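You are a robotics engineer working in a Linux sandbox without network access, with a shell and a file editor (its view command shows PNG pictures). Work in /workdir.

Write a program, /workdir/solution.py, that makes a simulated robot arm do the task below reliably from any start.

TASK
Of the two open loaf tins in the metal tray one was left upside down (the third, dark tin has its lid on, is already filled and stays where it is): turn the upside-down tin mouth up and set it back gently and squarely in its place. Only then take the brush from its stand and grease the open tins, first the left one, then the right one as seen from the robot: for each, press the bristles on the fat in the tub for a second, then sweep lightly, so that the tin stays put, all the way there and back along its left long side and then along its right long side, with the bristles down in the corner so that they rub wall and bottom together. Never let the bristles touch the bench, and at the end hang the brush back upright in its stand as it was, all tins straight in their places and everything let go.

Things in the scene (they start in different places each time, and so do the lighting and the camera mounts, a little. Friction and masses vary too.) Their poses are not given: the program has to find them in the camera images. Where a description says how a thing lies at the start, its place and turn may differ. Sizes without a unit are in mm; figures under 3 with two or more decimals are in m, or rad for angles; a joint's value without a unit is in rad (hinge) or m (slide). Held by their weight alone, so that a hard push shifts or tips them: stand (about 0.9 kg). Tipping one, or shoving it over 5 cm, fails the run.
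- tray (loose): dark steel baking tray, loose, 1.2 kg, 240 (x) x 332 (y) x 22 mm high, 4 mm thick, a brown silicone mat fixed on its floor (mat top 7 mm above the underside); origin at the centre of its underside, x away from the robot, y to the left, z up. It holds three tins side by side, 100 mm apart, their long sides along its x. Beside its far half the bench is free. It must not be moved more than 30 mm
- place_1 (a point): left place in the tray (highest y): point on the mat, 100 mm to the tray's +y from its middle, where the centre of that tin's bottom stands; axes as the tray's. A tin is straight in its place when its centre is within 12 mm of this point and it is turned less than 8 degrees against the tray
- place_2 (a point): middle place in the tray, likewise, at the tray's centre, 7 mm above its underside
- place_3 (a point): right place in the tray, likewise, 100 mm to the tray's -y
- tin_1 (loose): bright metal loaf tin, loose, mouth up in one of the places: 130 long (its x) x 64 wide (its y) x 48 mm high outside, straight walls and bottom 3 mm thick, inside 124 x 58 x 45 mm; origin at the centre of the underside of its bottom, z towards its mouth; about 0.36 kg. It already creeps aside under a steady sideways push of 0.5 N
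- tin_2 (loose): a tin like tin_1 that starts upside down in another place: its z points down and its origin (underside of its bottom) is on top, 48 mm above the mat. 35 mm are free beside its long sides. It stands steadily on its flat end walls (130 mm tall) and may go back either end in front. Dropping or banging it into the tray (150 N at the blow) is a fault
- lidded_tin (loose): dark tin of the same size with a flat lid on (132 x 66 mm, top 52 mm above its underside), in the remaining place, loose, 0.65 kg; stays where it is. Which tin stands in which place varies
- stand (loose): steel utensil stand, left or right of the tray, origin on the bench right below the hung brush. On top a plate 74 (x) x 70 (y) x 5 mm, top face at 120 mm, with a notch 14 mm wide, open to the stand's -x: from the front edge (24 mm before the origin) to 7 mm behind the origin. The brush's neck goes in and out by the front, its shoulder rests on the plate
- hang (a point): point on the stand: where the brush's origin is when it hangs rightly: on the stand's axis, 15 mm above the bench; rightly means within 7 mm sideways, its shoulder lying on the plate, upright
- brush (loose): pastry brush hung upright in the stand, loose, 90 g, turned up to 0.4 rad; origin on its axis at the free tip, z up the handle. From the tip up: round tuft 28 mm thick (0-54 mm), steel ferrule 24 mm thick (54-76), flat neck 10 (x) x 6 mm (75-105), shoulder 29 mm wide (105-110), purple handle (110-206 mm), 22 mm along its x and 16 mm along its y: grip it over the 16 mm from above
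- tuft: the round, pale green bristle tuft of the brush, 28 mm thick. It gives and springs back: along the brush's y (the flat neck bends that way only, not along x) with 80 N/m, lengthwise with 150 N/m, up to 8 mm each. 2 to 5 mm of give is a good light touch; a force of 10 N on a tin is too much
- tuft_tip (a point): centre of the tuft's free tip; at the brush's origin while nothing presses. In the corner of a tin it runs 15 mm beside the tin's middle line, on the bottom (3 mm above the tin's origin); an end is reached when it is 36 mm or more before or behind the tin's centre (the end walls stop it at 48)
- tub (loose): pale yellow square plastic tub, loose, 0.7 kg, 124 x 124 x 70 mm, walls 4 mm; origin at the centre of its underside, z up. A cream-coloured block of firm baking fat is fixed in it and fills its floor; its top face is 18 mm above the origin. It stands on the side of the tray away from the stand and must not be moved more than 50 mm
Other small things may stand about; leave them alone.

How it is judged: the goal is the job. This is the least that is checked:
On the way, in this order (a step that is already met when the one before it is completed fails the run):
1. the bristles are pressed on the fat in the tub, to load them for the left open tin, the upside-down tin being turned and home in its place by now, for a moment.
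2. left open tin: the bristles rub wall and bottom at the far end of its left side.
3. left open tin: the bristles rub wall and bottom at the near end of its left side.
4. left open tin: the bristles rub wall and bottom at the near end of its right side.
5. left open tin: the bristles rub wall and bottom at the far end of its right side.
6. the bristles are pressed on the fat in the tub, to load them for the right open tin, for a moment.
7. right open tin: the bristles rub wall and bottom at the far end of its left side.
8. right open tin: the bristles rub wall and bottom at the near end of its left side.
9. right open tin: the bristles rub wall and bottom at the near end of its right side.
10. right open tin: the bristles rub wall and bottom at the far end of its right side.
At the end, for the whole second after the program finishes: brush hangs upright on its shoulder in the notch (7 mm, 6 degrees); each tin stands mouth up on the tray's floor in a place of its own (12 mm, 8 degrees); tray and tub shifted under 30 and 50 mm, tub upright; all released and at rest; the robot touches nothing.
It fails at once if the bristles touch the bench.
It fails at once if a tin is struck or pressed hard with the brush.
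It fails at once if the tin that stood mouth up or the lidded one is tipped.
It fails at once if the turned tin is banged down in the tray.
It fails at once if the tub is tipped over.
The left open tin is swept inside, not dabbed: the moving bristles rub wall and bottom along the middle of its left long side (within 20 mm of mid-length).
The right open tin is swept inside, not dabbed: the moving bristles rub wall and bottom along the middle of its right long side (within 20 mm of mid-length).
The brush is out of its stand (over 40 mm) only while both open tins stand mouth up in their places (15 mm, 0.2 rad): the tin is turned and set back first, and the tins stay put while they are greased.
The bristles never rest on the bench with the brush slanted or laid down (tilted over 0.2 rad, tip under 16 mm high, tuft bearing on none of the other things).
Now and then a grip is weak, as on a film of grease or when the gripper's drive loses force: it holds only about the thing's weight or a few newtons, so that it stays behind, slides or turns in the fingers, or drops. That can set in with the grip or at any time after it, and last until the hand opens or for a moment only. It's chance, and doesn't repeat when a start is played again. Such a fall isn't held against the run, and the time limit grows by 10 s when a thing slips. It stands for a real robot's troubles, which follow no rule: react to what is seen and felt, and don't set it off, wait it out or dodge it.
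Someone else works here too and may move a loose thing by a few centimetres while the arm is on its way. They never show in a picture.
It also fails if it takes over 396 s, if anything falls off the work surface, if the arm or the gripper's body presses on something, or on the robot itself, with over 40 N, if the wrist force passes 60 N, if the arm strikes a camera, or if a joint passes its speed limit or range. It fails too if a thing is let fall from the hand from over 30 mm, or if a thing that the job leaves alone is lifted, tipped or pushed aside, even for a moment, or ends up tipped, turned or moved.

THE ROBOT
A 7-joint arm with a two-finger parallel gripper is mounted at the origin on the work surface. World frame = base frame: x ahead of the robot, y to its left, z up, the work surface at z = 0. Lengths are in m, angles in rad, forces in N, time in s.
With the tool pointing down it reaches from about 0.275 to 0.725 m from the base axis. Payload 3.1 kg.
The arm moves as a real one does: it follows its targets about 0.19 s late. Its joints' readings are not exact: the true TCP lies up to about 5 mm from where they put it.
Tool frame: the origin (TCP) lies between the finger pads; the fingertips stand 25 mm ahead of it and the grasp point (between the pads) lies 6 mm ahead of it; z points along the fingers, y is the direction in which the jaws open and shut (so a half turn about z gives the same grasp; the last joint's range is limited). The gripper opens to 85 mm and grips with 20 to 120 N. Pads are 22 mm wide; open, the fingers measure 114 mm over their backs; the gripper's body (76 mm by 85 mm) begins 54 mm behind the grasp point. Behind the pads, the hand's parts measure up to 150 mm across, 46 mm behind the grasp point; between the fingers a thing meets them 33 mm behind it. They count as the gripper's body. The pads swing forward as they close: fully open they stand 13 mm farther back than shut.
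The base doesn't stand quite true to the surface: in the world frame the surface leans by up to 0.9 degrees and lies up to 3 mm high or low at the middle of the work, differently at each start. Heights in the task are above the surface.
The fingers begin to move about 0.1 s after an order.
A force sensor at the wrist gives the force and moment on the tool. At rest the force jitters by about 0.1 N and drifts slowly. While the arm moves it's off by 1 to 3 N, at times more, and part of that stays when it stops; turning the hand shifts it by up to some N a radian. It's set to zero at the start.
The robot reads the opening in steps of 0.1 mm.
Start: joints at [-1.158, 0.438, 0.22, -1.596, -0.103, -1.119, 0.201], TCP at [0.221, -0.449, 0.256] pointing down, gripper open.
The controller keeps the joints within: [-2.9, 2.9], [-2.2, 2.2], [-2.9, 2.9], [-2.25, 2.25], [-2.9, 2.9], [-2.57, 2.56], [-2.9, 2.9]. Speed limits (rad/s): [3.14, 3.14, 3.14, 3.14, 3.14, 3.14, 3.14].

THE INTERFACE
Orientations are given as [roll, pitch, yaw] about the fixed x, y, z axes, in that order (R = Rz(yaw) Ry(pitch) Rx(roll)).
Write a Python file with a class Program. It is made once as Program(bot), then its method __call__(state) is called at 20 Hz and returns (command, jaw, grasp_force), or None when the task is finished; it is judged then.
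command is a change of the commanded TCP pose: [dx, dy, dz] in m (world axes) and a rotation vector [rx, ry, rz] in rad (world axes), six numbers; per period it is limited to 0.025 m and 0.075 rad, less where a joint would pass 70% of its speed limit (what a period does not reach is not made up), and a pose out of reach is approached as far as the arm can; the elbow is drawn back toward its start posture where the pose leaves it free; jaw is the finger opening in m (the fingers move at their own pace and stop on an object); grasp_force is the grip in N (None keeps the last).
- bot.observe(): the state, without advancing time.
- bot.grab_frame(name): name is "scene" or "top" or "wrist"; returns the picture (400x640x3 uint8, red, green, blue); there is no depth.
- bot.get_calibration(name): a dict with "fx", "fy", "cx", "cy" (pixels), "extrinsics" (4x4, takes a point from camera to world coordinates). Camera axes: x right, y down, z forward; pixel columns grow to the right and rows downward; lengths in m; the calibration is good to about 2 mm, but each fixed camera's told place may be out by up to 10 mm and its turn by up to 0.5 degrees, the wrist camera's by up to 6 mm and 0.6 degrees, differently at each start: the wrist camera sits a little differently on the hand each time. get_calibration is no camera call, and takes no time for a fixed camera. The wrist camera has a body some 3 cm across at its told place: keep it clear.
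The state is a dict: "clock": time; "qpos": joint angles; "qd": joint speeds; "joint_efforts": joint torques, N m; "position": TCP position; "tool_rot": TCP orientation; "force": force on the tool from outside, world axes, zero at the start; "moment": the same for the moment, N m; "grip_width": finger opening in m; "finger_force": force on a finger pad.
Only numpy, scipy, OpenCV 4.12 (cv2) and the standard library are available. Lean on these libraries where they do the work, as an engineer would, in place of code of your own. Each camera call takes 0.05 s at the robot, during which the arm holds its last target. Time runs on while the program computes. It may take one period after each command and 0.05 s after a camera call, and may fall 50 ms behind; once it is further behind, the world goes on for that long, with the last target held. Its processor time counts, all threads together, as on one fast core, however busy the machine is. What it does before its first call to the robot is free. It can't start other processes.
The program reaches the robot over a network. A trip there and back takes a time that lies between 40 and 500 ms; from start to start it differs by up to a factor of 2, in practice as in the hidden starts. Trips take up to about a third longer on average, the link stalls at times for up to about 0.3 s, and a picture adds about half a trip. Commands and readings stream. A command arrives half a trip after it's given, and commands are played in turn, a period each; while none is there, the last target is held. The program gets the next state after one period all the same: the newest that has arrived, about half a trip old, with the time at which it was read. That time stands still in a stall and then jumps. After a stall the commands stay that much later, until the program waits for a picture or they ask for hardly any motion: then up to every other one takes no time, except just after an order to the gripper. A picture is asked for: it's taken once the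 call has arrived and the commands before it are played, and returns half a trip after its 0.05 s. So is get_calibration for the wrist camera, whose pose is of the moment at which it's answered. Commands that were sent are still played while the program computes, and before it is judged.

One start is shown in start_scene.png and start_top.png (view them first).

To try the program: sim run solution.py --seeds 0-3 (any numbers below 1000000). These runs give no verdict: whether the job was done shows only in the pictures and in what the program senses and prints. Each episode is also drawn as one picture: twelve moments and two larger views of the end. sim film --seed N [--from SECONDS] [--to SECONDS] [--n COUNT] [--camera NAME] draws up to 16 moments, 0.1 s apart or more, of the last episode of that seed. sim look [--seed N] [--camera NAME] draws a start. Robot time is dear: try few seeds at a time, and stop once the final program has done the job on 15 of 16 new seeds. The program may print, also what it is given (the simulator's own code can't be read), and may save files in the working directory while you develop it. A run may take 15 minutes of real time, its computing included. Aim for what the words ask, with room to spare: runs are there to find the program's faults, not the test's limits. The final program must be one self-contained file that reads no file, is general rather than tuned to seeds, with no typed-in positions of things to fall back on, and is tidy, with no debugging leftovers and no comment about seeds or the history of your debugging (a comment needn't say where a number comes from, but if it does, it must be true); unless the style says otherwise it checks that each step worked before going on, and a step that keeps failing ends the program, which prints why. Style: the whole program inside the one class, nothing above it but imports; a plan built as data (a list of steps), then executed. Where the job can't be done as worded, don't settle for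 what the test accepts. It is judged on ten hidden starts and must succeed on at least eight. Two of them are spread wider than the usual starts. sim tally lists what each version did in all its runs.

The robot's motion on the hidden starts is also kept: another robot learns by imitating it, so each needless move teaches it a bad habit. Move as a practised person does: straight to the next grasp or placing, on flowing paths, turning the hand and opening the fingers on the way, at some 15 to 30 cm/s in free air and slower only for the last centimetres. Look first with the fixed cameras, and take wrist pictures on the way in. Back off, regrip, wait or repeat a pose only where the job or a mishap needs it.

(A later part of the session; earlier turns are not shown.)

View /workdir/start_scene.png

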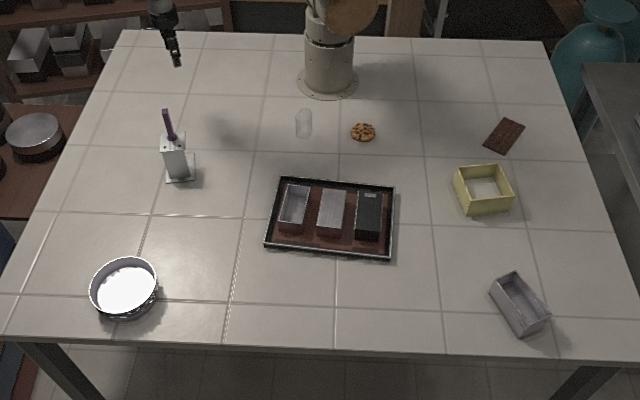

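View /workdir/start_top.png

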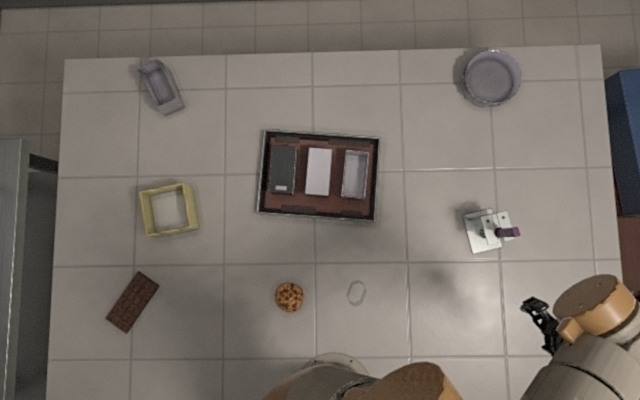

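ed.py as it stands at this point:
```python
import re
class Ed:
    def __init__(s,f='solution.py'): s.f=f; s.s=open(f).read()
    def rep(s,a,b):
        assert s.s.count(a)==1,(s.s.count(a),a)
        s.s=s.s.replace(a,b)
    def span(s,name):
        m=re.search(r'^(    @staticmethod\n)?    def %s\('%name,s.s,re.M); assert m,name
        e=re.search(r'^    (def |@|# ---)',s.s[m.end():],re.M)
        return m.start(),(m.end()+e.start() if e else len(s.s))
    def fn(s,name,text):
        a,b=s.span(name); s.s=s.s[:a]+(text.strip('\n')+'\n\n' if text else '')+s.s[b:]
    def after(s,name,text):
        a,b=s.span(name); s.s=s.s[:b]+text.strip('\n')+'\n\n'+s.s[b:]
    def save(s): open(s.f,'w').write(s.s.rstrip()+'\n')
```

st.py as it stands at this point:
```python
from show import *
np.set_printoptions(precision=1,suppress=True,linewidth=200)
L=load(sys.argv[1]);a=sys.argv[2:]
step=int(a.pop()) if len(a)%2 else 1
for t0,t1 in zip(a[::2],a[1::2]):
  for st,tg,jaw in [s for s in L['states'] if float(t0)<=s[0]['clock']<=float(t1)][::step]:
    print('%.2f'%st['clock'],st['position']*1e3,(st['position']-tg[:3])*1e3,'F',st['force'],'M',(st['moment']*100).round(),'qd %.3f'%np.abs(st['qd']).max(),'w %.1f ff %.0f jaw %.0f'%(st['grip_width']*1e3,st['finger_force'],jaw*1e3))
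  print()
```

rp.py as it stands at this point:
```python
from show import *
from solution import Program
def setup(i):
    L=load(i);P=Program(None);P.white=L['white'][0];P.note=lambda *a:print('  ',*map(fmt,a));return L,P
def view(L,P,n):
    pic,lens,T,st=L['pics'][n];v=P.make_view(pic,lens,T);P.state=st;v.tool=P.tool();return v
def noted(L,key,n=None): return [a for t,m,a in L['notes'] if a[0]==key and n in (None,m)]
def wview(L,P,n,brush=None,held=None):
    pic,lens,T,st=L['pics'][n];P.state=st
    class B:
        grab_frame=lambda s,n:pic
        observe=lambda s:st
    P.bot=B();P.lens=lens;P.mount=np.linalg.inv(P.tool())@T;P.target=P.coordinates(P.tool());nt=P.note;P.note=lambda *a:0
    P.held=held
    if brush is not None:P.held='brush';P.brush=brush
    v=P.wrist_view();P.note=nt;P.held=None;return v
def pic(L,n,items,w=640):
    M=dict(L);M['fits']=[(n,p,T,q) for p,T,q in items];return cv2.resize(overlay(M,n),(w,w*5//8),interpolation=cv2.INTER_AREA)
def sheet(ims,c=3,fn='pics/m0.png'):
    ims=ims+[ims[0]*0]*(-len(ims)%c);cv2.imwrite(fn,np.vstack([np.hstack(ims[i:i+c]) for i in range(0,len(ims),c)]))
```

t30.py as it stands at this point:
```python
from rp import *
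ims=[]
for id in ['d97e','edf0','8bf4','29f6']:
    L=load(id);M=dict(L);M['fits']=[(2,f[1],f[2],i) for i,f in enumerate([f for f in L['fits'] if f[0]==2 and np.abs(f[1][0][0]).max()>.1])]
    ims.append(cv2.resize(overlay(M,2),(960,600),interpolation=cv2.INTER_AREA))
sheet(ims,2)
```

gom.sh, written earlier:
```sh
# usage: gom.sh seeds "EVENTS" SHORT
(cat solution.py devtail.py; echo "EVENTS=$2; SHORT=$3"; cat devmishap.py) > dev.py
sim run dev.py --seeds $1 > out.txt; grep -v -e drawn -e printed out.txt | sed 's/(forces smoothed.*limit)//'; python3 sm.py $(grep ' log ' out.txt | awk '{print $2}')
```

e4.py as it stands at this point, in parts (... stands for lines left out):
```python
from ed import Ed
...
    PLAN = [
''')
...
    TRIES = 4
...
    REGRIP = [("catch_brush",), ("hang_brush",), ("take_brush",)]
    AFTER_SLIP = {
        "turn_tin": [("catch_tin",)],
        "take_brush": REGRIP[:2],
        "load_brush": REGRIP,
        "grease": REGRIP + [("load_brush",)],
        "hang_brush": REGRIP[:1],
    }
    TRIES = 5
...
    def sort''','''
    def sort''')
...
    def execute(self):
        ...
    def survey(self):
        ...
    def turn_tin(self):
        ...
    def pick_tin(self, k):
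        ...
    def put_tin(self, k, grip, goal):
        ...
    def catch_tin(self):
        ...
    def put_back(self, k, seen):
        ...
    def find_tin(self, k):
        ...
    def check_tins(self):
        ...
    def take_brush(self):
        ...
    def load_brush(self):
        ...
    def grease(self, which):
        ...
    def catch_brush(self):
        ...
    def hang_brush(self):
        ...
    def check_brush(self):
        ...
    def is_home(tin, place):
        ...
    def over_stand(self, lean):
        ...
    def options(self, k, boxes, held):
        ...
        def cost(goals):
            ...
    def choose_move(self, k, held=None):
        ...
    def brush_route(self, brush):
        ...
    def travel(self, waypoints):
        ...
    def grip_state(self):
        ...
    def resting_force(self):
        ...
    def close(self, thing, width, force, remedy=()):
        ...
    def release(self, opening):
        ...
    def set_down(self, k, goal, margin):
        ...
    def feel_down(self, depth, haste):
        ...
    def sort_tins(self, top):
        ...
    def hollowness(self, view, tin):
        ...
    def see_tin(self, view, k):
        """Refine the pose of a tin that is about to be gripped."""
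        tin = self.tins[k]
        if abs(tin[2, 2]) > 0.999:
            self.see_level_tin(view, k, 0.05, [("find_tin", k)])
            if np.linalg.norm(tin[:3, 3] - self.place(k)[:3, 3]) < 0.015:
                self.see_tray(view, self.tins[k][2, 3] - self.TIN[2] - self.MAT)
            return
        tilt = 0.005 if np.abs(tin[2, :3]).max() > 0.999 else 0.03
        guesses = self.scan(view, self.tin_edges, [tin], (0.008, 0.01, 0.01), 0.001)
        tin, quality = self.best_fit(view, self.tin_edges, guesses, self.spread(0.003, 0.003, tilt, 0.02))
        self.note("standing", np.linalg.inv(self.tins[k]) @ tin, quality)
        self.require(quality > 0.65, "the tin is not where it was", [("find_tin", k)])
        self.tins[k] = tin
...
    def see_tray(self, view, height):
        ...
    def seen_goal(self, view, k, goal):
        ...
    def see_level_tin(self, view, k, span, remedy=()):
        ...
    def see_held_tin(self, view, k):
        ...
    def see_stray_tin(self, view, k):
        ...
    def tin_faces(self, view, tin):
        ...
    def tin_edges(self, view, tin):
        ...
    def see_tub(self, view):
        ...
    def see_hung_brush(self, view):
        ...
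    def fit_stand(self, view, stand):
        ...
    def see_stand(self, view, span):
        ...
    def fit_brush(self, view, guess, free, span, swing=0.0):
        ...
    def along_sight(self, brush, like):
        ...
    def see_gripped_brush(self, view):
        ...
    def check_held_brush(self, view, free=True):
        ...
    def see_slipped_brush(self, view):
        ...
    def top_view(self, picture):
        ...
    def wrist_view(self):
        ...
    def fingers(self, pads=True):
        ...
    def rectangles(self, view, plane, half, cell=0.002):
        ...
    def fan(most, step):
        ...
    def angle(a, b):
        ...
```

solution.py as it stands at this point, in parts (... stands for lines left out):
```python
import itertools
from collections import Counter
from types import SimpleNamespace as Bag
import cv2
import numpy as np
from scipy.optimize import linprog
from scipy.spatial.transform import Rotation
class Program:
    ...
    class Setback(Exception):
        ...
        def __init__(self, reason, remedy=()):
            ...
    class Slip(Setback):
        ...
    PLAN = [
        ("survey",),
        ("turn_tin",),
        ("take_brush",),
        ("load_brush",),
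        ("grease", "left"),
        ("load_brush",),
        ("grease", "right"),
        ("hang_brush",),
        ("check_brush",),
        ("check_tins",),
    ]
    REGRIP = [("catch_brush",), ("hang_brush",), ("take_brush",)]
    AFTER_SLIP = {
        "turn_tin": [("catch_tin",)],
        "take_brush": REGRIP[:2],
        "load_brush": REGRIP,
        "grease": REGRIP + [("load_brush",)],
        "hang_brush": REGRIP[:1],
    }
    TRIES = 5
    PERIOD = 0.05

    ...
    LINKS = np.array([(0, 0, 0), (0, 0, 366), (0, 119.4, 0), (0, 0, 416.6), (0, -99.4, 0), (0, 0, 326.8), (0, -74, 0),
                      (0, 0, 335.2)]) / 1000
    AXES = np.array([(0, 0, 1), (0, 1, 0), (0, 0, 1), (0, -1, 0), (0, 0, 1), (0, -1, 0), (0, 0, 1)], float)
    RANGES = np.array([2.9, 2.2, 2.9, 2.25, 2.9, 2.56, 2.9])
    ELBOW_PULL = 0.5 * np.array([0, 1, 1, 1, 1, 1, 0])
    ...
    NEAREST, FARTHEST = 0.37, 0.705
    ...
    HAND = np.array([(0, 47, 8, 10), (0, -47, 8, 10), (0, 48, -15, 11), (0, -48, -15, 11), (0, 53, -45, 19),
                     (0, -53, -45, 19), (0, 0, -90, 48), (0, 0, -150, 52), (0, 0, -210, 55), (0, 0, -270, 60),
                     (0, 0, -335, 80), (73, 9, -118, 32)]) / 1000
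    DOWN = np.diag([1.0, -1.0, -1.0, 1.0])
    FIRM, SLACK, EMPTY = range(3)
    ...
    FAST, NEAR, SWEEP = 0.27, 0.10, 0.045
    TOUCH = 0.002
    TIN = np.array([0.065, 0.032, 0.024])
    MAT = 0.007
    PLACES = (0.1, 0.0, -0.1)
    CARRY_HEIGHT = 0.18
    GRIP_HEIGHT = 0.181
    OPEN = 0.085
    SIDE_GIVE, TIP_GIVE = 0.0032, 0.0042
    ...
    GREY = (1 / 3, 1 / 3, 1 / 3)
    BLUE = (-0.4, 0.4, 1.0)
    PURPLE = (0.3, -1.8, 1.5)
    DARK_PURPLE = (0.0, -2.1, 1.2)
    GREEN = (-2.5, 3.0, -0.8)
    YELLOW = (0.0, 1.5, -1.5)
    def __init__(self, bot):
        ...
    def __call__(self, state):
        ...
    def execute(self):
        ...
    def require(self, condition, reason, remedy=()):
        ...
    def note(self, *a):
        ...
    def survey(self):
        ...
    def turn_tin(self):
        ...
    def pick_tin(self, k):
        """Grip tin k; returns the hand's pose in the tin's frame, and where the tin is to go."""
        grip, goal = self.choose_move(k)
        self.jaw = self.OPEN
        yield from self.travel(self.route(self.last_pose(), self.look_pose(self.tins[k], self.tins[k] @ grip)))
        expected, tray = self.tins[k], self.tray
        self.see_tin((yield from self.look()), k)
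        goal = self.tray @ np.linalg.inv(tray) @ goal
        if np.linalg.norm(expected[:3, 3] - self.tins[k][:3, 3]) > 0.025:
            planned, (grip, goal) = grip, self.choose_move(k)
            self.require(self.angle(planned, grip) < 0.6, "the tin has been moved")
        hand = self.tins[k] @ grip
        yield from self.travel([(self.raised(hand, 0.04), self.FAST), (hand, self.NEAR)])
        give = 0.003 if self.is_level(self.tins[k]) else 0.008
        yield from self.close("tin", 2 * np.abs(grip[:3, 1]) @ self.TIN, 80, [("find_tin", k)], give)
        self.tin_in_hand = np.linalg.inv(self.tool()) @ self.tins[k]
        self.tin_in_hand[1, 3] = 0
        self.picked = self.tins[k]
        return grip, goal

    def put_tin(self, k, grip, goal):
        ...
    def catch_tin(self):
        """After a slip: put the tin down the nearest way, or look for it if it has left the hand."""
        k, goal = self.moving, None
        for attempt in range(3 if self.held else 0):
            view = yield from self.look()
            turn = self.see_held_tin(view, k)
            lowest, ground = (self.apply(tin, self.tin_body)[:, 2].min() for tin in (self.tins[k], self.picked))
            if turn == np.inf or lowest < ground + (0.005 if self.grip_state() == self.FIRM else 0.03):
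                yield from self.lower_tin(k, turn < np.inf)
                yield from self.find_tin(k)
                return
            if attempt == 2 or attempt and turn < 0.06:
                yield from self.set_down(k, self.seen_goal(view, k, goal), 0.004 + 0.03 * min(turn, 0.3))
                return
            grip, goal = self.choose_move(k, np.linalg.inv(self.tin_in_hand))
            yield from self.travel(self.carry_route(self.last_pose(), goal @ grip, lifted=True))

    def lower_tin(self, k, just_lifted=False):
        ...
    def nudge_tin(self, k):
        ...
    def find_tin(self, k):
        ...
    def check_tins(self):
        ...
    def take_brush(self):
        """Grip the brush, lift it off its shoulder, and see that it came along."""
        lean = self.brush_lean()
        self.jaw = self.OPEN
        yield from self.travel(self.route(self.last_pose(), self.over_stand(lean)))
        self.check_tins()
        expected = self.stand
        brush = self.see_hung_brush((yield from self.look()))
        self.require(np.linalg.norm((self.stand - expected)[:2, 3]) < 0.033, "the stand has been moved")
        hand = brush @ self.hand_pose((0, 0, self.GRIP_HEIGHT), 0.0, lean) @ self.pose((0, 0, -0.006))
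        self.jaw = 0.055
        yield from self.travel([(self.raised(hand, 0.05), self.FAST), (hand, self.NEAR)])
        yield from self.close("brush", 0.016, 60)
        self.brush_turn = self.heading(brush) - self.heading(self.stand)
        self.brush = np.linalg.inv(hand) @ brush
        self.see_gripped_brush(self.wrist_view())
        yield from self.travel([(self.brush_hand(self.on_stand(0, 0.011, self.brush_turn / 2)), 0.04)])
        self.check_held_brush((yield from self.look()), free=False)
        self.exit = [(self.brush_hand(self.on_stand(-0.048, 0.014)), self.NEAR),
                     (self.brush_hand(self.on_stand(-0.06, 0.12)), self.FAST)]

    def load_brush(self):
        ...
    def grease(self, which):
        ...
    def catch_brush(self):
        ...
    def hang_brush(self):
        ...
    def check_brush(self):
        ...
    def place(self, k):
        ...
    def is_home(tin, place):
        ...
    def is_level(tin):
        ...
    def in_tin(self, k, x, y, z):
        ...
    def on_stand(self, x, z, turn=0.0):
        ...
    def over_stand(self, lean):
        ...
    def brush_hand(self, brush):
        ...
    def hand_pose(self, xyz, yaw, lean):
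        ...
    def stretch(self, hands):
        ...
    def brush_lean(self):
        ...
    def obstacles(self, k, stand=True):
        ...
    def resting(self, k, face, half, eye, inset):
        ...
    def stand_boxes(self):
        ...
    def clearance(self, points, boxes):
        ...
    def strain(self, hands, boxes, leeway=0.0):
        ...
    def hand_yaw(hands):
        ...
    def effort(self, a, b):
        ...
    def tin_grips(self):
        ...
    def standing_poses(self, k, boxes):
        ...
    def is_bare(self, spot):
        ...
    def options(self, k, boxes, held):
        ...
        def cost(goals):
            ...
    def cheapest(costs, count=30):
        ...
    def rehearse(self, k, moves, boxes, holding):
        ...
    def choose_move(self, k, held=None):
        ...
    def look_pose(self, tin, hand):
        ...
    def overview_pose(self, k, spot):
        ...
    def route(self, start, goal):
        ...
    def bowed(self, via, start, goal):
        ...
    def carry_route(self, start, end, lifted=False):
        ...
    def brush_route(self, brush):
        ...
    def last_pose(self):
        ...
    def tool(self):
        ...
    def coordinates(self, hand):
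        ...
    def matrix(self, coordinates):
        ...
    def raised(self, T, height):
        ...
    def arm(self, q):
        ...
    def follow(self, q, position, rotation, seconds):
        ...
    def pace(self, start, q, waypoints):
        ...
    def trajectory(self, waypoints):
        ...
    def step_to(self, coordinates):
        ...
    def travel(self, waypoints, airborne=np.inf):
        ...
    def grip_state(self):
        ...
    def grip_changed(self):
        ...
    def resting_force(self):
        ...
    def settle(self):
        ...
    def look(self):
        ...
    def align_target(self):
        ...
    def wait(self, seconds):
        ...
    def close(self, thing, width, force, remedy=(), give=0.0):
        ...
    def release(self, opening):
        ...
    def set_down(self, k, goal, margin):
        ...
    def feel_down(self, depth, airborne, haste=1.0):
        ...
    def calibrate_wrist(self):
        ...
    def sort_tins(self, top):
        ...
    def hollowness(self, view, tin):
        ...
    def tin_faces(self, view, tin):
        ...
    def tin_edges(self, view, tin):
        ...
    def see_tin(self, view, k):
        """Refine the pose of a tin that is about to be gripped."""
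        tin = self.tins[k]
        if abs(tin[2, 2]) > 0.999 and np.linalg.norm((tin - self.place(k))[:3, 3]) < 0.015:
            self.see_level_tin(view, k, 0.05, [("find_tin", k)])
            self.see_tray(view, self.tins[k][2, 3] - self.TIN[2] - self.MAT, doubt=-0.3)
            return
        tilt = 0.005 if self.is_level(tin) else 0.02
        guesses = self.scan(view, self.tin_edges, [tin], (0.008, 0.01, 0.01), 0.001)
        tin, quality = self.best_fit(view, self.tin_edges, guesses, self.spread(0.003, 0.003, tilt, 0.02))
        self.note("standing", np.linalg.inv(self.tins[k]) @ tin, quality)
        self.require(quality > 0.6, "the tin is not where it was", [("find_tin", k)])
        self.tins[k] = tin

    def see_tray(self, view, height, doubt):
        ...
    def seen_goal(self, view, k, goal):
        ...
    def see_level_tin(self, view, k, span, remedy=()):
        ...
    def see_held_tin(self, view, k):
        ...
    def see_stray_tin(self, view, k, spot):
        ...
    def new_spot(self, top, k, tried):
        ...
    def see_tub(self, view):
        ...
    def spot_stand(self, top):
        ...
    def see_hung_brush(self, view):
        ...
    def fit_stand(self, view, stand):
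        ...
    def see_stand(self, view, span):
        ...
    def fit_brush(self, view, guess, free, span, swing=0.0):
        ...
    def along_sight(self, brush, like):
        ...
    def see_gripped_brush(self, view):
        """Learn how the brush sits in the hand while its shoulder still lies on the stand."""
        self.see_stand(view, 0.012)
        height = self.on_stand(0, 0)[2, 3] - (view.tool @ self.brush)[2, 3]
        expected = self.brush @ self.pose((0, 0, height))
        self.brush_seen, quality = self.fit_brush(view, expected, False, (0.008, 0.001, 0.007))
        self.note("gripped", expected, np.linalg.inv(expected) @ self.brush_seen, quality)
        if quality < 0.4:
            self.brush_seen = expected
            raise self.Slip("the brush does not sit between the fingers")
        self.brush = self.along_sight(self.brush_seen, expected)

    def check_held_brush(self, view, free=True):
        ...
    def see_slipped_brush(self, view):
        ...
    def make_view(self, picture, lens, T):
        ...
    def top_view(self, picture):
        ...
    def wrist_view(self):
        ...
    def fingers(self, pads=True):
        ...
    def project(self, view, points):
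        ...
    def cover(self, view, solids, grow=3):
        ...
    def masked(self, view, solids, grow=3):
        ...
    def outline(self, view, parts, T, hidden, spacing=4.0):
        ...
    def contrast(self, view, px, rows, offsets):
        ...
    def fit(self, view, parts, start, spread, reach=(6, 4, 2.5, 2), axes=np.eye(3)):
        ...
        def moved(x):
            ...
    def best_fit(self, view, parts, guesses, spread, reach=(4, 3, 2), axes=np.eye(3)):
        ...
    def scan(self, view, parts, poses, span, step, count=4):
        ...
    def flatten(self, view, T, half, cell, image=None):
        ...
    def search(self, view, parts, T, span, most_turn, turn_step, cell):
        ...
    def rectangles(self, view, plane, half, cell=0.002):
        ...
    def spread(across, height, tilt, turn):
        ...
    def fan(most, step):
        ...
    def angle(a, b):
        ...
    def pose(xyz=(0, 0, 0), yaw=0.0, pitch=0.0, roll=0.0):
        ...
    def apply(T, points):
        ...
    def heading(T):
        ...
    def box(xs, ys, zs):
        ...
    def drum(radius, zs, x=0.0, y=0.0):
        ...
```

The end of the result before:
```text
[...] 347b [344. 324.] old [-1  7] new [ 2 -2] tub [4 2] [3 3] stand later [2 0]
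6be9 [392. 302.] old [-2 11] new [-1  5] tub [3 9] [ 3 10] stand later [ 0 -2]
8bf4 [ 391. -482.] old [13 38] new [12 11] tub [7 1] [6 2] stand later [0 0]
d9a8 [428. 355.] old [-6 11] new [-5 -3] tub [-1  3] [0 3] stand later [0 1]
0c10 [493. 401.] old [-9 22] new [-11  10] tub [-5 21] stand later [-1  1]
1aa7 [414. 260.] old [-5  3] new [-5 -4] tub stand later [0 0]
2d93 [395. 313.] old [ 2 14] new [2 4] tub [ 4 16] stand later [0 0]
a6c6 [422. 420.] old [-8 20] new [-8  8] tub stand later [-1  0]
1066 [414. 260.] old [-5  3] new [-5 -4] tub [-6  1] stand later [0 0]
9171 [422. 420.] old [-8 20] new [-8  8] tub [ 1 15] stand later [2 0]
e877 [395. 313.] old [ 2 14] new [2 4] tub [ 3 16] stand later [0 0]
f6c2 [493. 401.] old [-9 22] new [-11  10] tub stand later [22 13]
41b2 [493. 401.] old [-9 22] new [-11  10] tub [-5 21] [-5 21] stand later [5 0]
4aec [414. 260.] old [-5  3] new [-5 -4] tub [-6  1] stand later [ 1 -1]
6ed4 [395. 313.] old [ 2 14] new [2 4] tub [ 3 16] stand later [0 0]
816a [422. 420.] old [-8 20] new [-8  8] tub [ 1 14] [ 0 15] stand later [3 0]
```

```bash
cd /workdir && cat > e7.py <<'E'
from ed import Ed
e=Ed()
e.rep('''        "take_brush": REGRIP[:2],
''','''        "take_brush": REGRIP[:1],
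''')
e.rep('''        lean = self.brush_lean()
        self.jaw = self.OPEN
''','''        if self.held:
            yield from self.hang_brush()
        lean = self.brush_lean()
''')
e.rep('''        if quality < 0.4:
            self.brush_seen = expected
            raise self.Slip("the brush does not sit between the fingers")
''','''        self.require(quality > 0.5, "the brush does not sit between the fingers")
''')
e.rep('''            lowest, ground = (self.apply(tin, self.tin_body)[:, 2].min() for tin in (self.tins[k], self.picked))
            if turn == np.inf or lowest < ground + (0.005 if self.grip_state() == self.FIRM else 0.03):
''','''            lowest = self.apply(self.tins[k], self.tin_body)[:, 2].min() - self.tray[2, 3] - self.MAT
            if turn == np.inf or lowest < (0.004 if self.grip_state() == self.FIRM else 0.03):
''')
e.rep('''        self.picked = self.tins[k]
''','')
e.fn('lower_tin','''
    def lower_tin(self, k, low=False):
        """Let a tin down where it is until it bears, and let go; one that is low goes onto its nearest face."""
        if self.grip_state() != self.EMPTY:
            height, airborne = self.target[2] - self.tray[2, 3], self.resting_force()
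            up = np.abs(self.tins[k][2, :3]).argmax()
            hand = np.linalg.inv(self.tin_in_hand)[up, 3] * np.sign(self.tins[k][2, up]) + self.TIN[up] + self.MAT
            start = hand + 0.006 if low else self.CARRY_HEIGHT
            yield from self.travel([(self.raised(self.last_pose(), min(start - height, 0)), 0.03)], airborne)
            yield from self.feel_down(0.004 if low else min(start, height) - 0.045, airborne, 1.5)
        self.tins[k] = self.pose(self.state["position"] - self.tins[k][:3, 3]) @ self.tins[k]
        yield from self.release(self.OPEN)
''')
e.rep('self.require(quality > 0.6, "the tin is not where it was"','self.require(quality > 0.65, "the tin is not where it was"')
e.save()
s=open('devmishap.py').read()
s=s.replace('''    def skip''','''    def survey(s):
        Logged.survey(s)
        if SHORT==3:
            def sh():
                a=s.rng.uniform(0,6.3); print('shift %.0f deg'%np.degrees(a)); return s.pose((.04*np.cos(a),.04*np.sin(a),0))
            T=sh(); s.tray=T@s.tray; s.tins={k:T@t for k,t in s.tins.items()}; s.tub=sh()@s.tub; s.stand=sh()@s.stand
    def skip''')
open('devmishap.py','w').write(s)
E
python3 e7.py; sh gom.sh 20,21,23 "[(99,0,(0,1),0)]" 3; sh gom.sh 14 "[(2,.008,(2.21,2.22),.5)]" 1
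```

```text
seed 20: ran (102.18 s, 4.08 s of it while the program computed)
  peaks : {'wrist_N': 27.61, 'joint_speed': 0.48}
    event (99, 0, (0, 1), 0) at 0.04
    log 8780
    shift 65 deg
    shift 275 deg
    shift 349 deg
    33.8 s, take_brush: the stand has been moved
    Done.
seed 21: ran (124.16 s, 8.91 s of it while the program computed)
  peaks : {'wrist_N': 18.85, 'joint_speed': 0.55}
    event (99, 0, (0, 1), 0) at 0.32
    log 8747
    shift 167 deg
    shift 65 deg
    shift 199 deg
    4.3 s, turn_tin: there is no clear way to bring the tin home
    41.2 s, take_brush: a tin does not seem to stand in its place
    Done.
seed 23: ran (96.22 s, 3.98 s of it while the program computed)
  peaks : {'wrist_N': 13.38, 'joint_speed': 0.5}
    event (99, 0, (0, 1), 0) at 0.31
    log 7291
    shift 311 deg
    shift 155 deg
    shift 196 deg
    32.3 s, take_brush: the stand has been moved
    Done.
3 run
== 8780 delay ['0.48'] opts 4 peaks 7.3:42 15.1:15 29.2:28
 stand ['(-3.8 -3.3 2.7)0.87'] held ['(1.8 -0.1 -0.6)0 0.94', '(0.2 0.3 -2.3)0 0.85'] touch ['-1.9', '0.2']
 tray ['(-21.1 -28.8 1.5)0.64 0.91', '(-1.4 -4.6 0.0)0.57 0.89'] check ['(1.6 1.1 0.9 h0.048', '(-3.5 -6.0 0.0 h0.065', '(1.6 1.0 1.0 h0.049', '(-3.5 -6.0 0.1 h0.065', '(1.5 0.9 1.0 h0.049', '(-3.5 -6.1 0.1 h0.065']
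 collar ['(-0.4 0.1 15.0) -18 1.00 0.94', '(-0.6 -0.2 15.0) -18 1.00 0.76', '(-1.6 -0.3 15.0) -17 0.94 1.00'] gripped ['(-0.0 0.4 -0.8)0.92'] inhand q 0.92/0.9 0.84/0.3 0.79/0.5 0.97/0.1 0.97/0.0 0.86/0.6 0.84/0.4 0.97/0.1 0.97/0.0 0.93/0.4 []
 fat ['3.6@5.0', '5.7@6.4'] corner ['2.8@4.2 y18.5 x-41.6', '3.6@4.0 y-17.0 x-42.6', '2.0@3.8 y18.2 x-41.4', '0.9@3.8 y-17.7 x-41.3']
== 8747 delay ['0.37'] opts 4 peaks 17.6:16 38.7:14 49.0:54 63.0:19
 stand ['(-2.0 0.1 1.6)0.98', '(-3.8 -4.4 -1.0)0.89'] held ['(1.2 -0.0 -0.3)-0 0.93', '(0.4 0.2 -0.3)1 0.89', '(0.5 0.1 0.1)-1 0.75', '(0.5 0.1 0.4)-1 0.74', '(0.5 0.1 0.4)-1 0.71'] touch ['0.1', '0.7', '0.4']
 tray ['(30.2 -24.7 0.7)0.04 0.75', '(-17.9 7.4 -0.0)0.35 0.57', '(10.6 -1.8 0.0)0.83 0.86', '(12.3 -1.4 0.0)0.83 0.80', '(1.2 -1.3 1.4)0.86 0.86', '(2.9 0.6 -0.0)0.73 0.87'] check ['(-15.9 -1.9 -0.2 h0.048', '(-2.2 -4.0 0.0 h0.048', '(5.9 -2.1 -1.1 h0.051', '(-2.2 -4.0 -0.1 h0.049', '(5.9 -2.4 -2.1 h0.049']
 stray ['[422.8 -61.3 34.2|0.0 -0.0 174.1]1.00', '[454.1 -70.1 32.8|0.0 -0.0 172.1]1.00'] ['0.021', '0.081']
 collar ['(0.1 0.1 15.0) -13 1.00 1.00', '(1.0 -1.5 15.0) -10 1.00 0.81'] gripped ['(-2.1 -0.6 -3.0)0.97'] inhand q 1.00/0.8 0.87/0.4 0.80/0.4 1.00/0.3 0.97/0.3 0.87/0.3 0.74/0.5 0.86/0.3 0.91/0.6 0.91/0.9 []
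 fat ['1.0@4.9', '4.0@6.9', '4.3@5.0'] corner ['2.4@4.2 y17.5 x-40.5', '2.7@2.7 y-18.2 x-40.0', '2.8@4.6 y17.4 x-40.2', '3.1@3.2 y-17.9 x-42.3']
== 7291 delay ['0.37'] opts 3 peaks 27.7:14 36.3:15
 stand ['(-2.0 -6.3 0.5)0.91'] held ['(0.7 -0.2 -0.1)0 0.95', '(-0.9 0.4 -0.7)0 0.86'] touch ['-2.8', '0.0']
 tray ['(-32.8 28.5 2.8)0.16 0.90', '(0.7 -3.8 -0.0)0.96 0.96'] check ['(-1.3 -0.2 0.4 h0.057', '(-5.9 -0.2 -1.1 h0.049', '(-1.5 -0.2 0.4 h0.057', '(-5.9 -0.1 -1.1 h0.048', '(-1.4 -0.2 0.4 h0.057', '(-5.9 -0.2 -1.1 h0.048']
 collar ['(-0.1 0.6 15.0) 11 1.00 0.69', '(-0.4 0.0 15.0) 13 0.94 0.94', '(-0.6 -1.5 15.0) 11 1.00 0.80'] gripped ['(-1.4 -0.3 -3.2)0.98'] inhand q 0.92/1.5 0.90/1.0 0.80/0.1 0.83/0.4 0.88/0.5 0.95/0.7 0.77/0.2 0.85/1.4 0.90/1.5 0.80/1.0 []
 fat ['5.4@5.1', '5.0@5.1'] corner ['0.0@3.6 y17.0 x-40.6', '4.0@3.6 y-17.9 x-41.3', '3.5@3.4 y17.6 x-40.8', '6.2@2.9 y-17.9 x-40.8']
seed 14: ran (55.24 s, 4.31 s of it while the program computed)
  peaks : {'wrist_N': 27.72, 'joint_speed': 0.49}
    event (2, 0.008, (2.21, 2.22), 0.5) at 2.21
    log b312
    24.4 s, turn_tin: the grip gives way
    33.7 s, turn_tin: the grip gives way
    Done.
1 run
== b312 delay ['0.43'] opts 4 peaks 7.2:14 15.2:12 33.4:64 43.7:58 50.0:13
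 stand ['(-1.8 -1.2 3.9)0.94', '(0.3 0.7 -1.2)1.00', '(1.2 0.5 -0.4)1.00'] held ['(-0.0 -0.0 0.7)1 0.90', '(1.8 -0.2 -2.7)-0 0.93', '(-0.8 0.0 -0.8)-1 0.87'] touch ['-3.5', '-2.0']
 tray ['(-0.2 -11.0 2.2)0.77 0.91', '(-0.8 -2.1 -0.0)0.90 0.90', '(-0.3 0.3 -0.0)0.89 0.89', '(2.7 60.0 -0.0)1.00 0.57'] check ['(-0.9 1.8 -0.0 h0.058', '(0.1 -1.2 -0.8 h0.062']
 stray ['[630.8 -60.0 31.6|-0.0 0.0 6.9]1.00', '[630.9 -59.7 31.5|-0.0 0.0 6.9]1.00'] ['0.066', '0.069']
```

```bash
cd /workdir && python3 st.py b312 33.2 34.6 | cut -c1-28,46-; python3 show.py 8747 survey tin tray option | head -12 | cut -c1-160; cat > t32.py <<'E'
from rp import *
L,P=setup('8747');s=noted(L,'survey')[0]
sh=lambda a:P.pose((.04*np.cos(np.radians(a)),.04*np.sin(np.radians(a)),0))
P.lidded=s[4];P.tray=sh(167)@s[1]@noted(L,'tray')[0][1];k=noted(L,'tin')[0][1]
P.tins={j:P.place(j) for j in range(3) if j!=P.lidded};P.tins[k]=noted(L,'tin')[0][2]@P.pose(roll=np.pi)
P.bench=view(L,P,0);P.state=L['pics'][2][3];P.target=P.coordinates(P.tool());P.posture=L['states'][0][0]['qpos']
for tub,st in ((sh(65)@s[2],sh(199)@s[3]),(s[2],s[3])):
    P.tub,P.stand=tub,st;b=P.obstacles(k);print(fmt(np.linalg.inv(P.place(k))@P.tins[k]),np.isfinite(P.strain(P.tins[k]@P.tin_grips(),b)).sum(),len(list(P.options(k,b,None))))
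E
python3 t32.py
```

```text
33.24 [589.2 -64.2  45.8] [ [ 0.2  0.  -0.4] M [-5. 26.  0.] qd 0.004 w 83.6 ff 0 jaw 0
33.29 [589.1 -64.3  45.7] [ [ 0.  -0.  -0.3] M [-4. 24. -0.] qd 0.003 w 77.3 ff 0 jaw 0
33.34 [589.  -64.3  45.6] [ [-0.1 -0.1 -0.4] M [-2. 25.  0.] qd 0.005 w 70.5 ff 0 jaw 0
33.39 [589.  -64.2  45.7] [ [-18.1  12.   60.2] M [179.  -6.  61.] qd 0.133 w 63.5 ff 33 jaw 0
33.44 [589.9 -64.3  46.7] [ [ 2.1 -0.9 -1.8] M [-23.  35.  -7.] qd 0.051 w 62.8 ff 91 jaw 0
33.49 [589.7 -64.3  46.4] [ [ 2.2  1.  -1.7] M [ 7. 21.  4.] qd 0.037 w 62.8 ff 91 jaw 0
33.54 [589.4 -64.4  46.2] [ [-1.1  0.9  3.4] M [14. 54.  7.] qd 0.042 w 62.8 ff 92 jaw 0
33.59 [589.4 -64.4  46. ] [ [-2.6  0.9  8.7] M [-6. 19.  9.] qd 0.007 w 62.8 ff 93 jaw 0
33.64 [589.4 -64.4  45.9] [ [0.7 0.6 2.7] M [-9. -6.  2.] qd 0.013 w 63.5 ff 39 jaw 0
33.69 [589.3 -64.4  45.7] [ [ 1.  -0.1  0.2] M [-21.   1.   0.] qd 0.016 w 63.8 ff 12 jaw 0
33.74 [589.1 -64.5  45.8] [ [ 1.1 -0.2  0.1] M [-23.   2.  -1.] qd 0.020 w 63.8 ff 10 jaw 0
33.79 [588.4 -64.5  45.6] [-[ 0.6 -0.9  0. ] M [-34.   4.  -2.] qd 0.028 w 63.8 ff 10 jaw 0
33.84 [588.  -64.6  45.8] [-[ 0.1 -0.8 -1.2] M [-28.  18.  -2.] qd 0.021 w 63.8 ff 9 jaw 0
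33.89 [587.9 -64.6  46.3] [-[-0.2 -1.4 -0.9] M [-31.  25.  -3.] qd 0.021 w 63.8 ff 9 jaw 0
33.94 [588.  -64.6  46.9] [-[-0.1 -0.5 -1.1] M [-23.  28.   1.] qd 0.024 w 63.8 ff 9 jaw 0
33.99 [588.1 -64.6  47.6] [-[ 0.1 -0.4 -0.7] M [-16.  29.   1.] qd 0.030 w 63.8 ff 9 jaw 0
34.04 [588.3 -64.6  48.3] [-[ 0.2  0.2 -0.3] M [-8. 30.  4.] qd 0.025 w 63.8 ff 8 jaw 0
34.09 [588.4 -64.6  49. ] [-[-0.5  0.4 -0.2] M [-7. 29.  5.] qd 0.027 w 63.8 ff 8 jaw 0
34.14 [588.6 -64.4  49.4] [-[-0.1 -0.4 -0.9] M [-27.  31.  -1.] qd 0.015 w 63.8 ff 8 jaw 0

0.7 #1 survey [485.3 -59.7 0.2|-0.0 0.0 -7.7] [395.7 405.4 0.0|0.0 0.0 -14.9] [462.1 -361.9 0.0|0.0 0.0 0.0] 0
0.7 #1 option 2 0.024
4.3 #2 tin 1 [482.4 -71.9 31.9|-0.0 0.2 -6.9] 0.824
4.3 #2 tray [30.2 -24.7 0.7|-0.0 -0.0 -1.4] 0.036 0.750
12.1 #3 tray [-17.9 7.4 -0.0|-0.0 -0.0 1.2] 0.348 0.570
12.1 #3 option 2 0.023
24.8 #5 option 1 0.029
35.5 #7 tray [10.6 -1.8 0.0|0.0 -0.0 0.7] 0.825 0.864
43.9 #9 tray [12.3 -1.4 0.0|-0.0 0.0 -0.1] 0.833 0.804
43.9 #9 option 1 0.027
47.0 #10 tin 1 [457.1 -70.1 33.4|0.1 -0.1 172.1] 0.908
47.0 #10 tray [1.2 -1.3 1.4|-0.0 0.0 0.7] 0.857 0.856
[8.2 8.7 -0.0|180.0 0.2 2.3] 0 0
[8.2 8.7 -0.0|180.0 0.2 2.3] 0 0
```

```bash
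cd /workdir && cat > t30.py <<'E'
from rp import *
ims=[]
for id,n in [('8747',2),('74fc',2),('8747',3),('8780',2)]:
    L=load(id);M=dict(L);M['fits']=[(n,f[1],f[2],i) for i,f in enumerate([f for f in L['fits'] if f[0]==n and np.abs(f[1][0][0]).max()>.1])]
    ims.append(cv2.resize(overlay(M,n),(960,600),interpolation=cv2.INTER_AREA))
sheet(ims,2)
E
python3 t30.py;  python3 show.py 74fc survey tin tray | head -4 | cut -c1-160
```

View /workdir/pics/m0.png

```text
0.7 #1 survey [485.3 -59.7 0.2|-0.0 0.0 -7.7] [395.7 405.4 0.0|0.0 0.0 -14.9] [462.8 -373.9 0.0|0.0 0.0 0.0] 0
5.9 #2 tin 1 [482.5 -72.0 32.1|-0.0 0.2 -7.0] 0.835
5.9 #2 tray [-9.1 -12.8 1.0|-0.0 -0.0 -1.7] 0.682 0.662
13.4 #4 tray [0.3 -2.8 0.1|0.0 -0.0 1.8] 0.753 0.753
```

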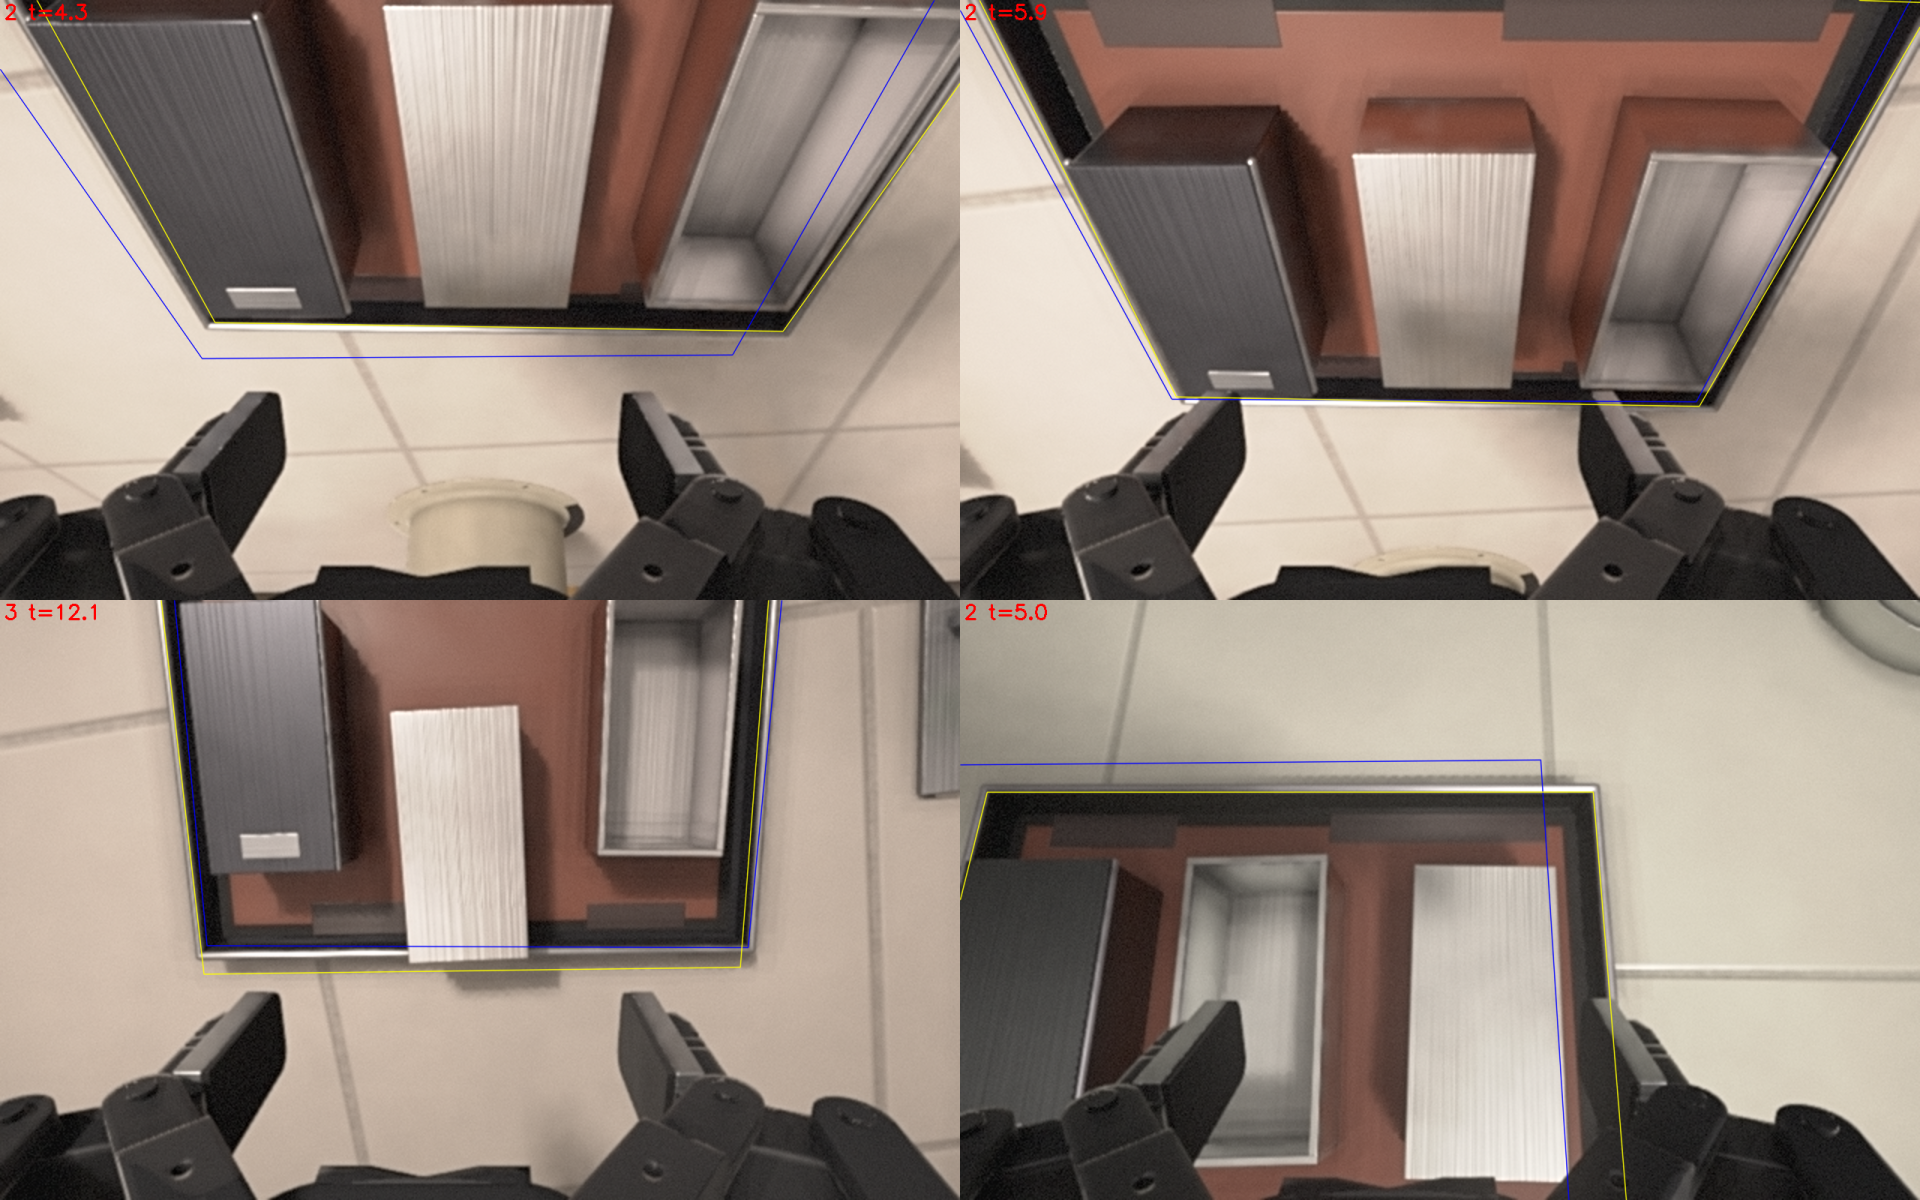

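```bash
cd /workdir && cat > t33.py <<'E'
from rp import *
seen=set()
for f in sorted(glob.glob('data/run_*.pkl')):
    id=f[-8:-4]
    try:L,P=setup(id)
    except Exception: continue
    s=noted(L,'survey');ti=noted(L,'tin',2)
    if not s or not ti or id in('8747','8780','7291'): continue
    key=tuple((s[0][1][:2,3]*300).round())
    if key in seen: continue
    seen.add(key)
    P.tray=s[0][1];k=ti[0][1];w=ti[0][2];top=view(L,P,0)
    t,q=P.best_fit(top,P.tin_top,[P.place(k)@P.pose((x,y,0)) for x in (-.004,.004) for y in (-.003,.003)],P.spread(.01,.0001,.001,.05),(3,2,2))
    guess=P.pose((w-t)[:3,3])@P.tray
    v=wview(L,P,2);tins=[P.apply(guess@P.pose((0,y,.031)),P.lidded_body) for y in P.PLACES];m=P.masked(v,tins)
    a,qa=P.fit(m,P.tray_rim,guess,P.spread(.01,.0001,.001,.05),(7,4,3,2))
    b,qb=P.fit(m,P.tray_rim,P.search(v,P.tray_rim,guess,(.06,.06),.24,.04,.004)[0],P.spread(.01,.0001,.001,.05),(7,4,3,2))
    o=lambda T:(np.linalg.inv(guess@P.pose((0,P.PLACES[k],0)))@T@P.pose((0,P.PLACES[k],0)))
    print(id,k,'tin off',fmt(np.linalg.inv(P.place(k))@t),'%.2f'%q,'local',fmt(o(a)),'%.2f'%qa,'wide',fmt(o(b)),'%.2f'%qb)
E
python3 t33.py
```

```text
0915 0 tin off [3.1 1.6 0.0|0.0 -0.0 -1.4] 1.00 local [-1.2 0.8 -0.0|-0.0 0.0 0.2] 0.94 wide [-1.2 0.8 -0.0|-0.0 0.0 0.2] 0.94
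1378 2 tin off [-1.7 -0.5 0.0|-0.0 -0.0 -0.6] 1.00 local [-1.2 -0.1 -0.0|0.0 -0.0 -0.7] 0.97 wide [-1.2 -0.1 -0.0|0.0 -0.0 -0.7] 0.97
1468 2 tin off [-1.7 0.8 0.0|-0.0 0.0 0.1] 1.00 local [-1.4 -0.2 0.0|-0.0 0.0 -0.1] 0.97 wide [-1.4 -0.2 0.0|-0.0 0.0 -0.1] 0.97
3589 0 tin off [-5.5 -2.9 0.0|0.0 0.0 -0.7] 1.00 local [-0.3 -1.1 0.0|0.0 -0.0 -0.0] 0.88 wide [-0.3 -1.1 0.0|0.0 -0.0 -0.0] 0.88
3664 2 tin off [-6.3 1.8 0.0|-0.0 -0.0 0.9] 1.00 local [-2.3 -0.6 0.0|-0.0 0.0 -0.8] 0.69 wide [-4.3 -0.6 0.1|-0.0 0.0 -0.8] 0.68
23c4 2 tin off [-3.8 -1.5 0.0|-0.0 -0.0 -0.7] 1.00 local [-1.5 -0.2 0.0|-0.0 -0.0 -0.2] 0.89 wide [-1.5 -0.2 0.0|-0.0 -0.0 -0.2] 0.89
9728 1 tin off [2.1 -1.4 0.0|0.0 -0.0 -0.6] 1.00 local [-0.5 -0.2 0.1|0.0 -0.0 -0.5] 0.77 wide [-0.5 -0.2 0.1|0.0 -0.0 -0.5] 0.77
ddb3 1 tin off [-5.1 -0.4 0.0|-0.0 -0.0 -1.1] 1.00 local [0.2 -0.3 0.1|0.0 0.0 0.2] 0.84 wide [0.2 -0.3 0.1|0.0 0.0 0.2] 0.84
6a91 2 tin off [0.7 -0.4 0.0|0.0 -0.0 -0.7] 1.00 local [-2.3 -0.2 -0.0|0.0 -0.0 -0.1] 1.00 wide [-2.3 -0.2 -0.0|0.0 -0.0 -0.1] 1.00
a0c4 0 tin off [-4.6 2.5 0.0|-0.0 -0.0 0.2] 1.00 local [-3.5 0.3 -0.0|-0.0 -0.0 0.1] 0.66 wide [-4.2 0.3 -0.0|-0.0 -0.0 0.1] 0.69
ebfb 2 tin off [-5.9 -0.3 0.0|-0.0 -0.0 0.1] 1.00 local [-1.2 -0.5 0.0|-0.0 -0.0 0.0] 1.00 wide [-1.3 1.7 0.0|-0.0 -0.0 0.0] 1.00
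e9f0 1 tin off [4.7 1.5 0.0|0.0 -0.0 0.8] 1.00 local [-0.6 0.3 0.0|0.0 0.0 -0.2] 0.81 wide [-0.6 0.3 0.0|0.0 0.0 -0.2] 0.81
29f6 0 tin off [-3.4 -2.5 0.0|0.0 -0.0 0.3] 1.00 local [-0.3 -2.2 0.0|0.0 -0.0 -0.8] 0.83 wide [-0.3 -2.2 0.0|0.0 -0.0 -0.8] 0.83
8df4 0 tin off [0.1 -2.1 0.0|0.0 0.0 0.9] 1.00 local [-0.3 0.4 0.0|0.0 -0.0 -0.5] 1.00 wide [-0.3 0.4 0.0|0.0 -0.0 -0.5] 1.00
edf0 2 tin off [0.6 1.8 0.0|-0.0 -0.0 -1.5] 1.00 local [0.2 -0.8 0.0|-0.0 -0.0 -0.4] 0.91 wide [0.2 -0.8 0.0|-0.0 -0.0 -0.4] 0.91
ee7b 2 tin off [-4.8 1.4 0.0|-0.0 -0.0 0.5] 1.00 local [-1.0 -0.9 0.0|-0.0 -0.0 0.1] 1.00 wide [-1.0 -0.9 0.0|-0.0 -0.0 0.1] 1.00
3cb7 0 tin off [3.6 -0.6 0.0|0.0 -0.0 0.8] 1.00 local [-1.5 -0.4 0.0|0.0 0.0 -0.7] 0.71 wide [-1.5 -0.4 0.0|0.0 0.0 -0.8] 0.72
6842 0 tin off [-1.2 2.0 0.0|-0.0 -0.0 -1.3] 1.00 local [-0.9 0.6 -0.0|-0.0 0.0 0.4] 0.82 wide [-0.9 0.6 -0.0|-0.0 0.0 0.4] 0.82
a532 2 tin off [-2.3 -0.3 0.0|0.0 0.0 -0.1] 1.00 local [0.1 -0.6 -0.0|-0.0 0.0 -1.0] 0.96 wide [0.1 -0.6 -0.0|-0.0 0.0 -1.0] 0.96
d401 2 tin off [-3.6 -1.3 0.0|-0.0 -0.0 -0.6] 1.00 local [-1.7 -0.7 0.0|-0.0 -0.0 -0.3] 0.97 wide [-1.7 -0.7 0.0|-0.0 -0.0 -0.3] 0.97
74fc 1 tin off [5.0 0.3 0.0|-0.0 -0.0 0.6] 1.00 local [-3.0 -0.1 0.0|-0.0 -0.0 -1.6] 0.86 wide [-3.9 -3.6 0.0|-0.0 -0.0 0.2] 0.67
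```

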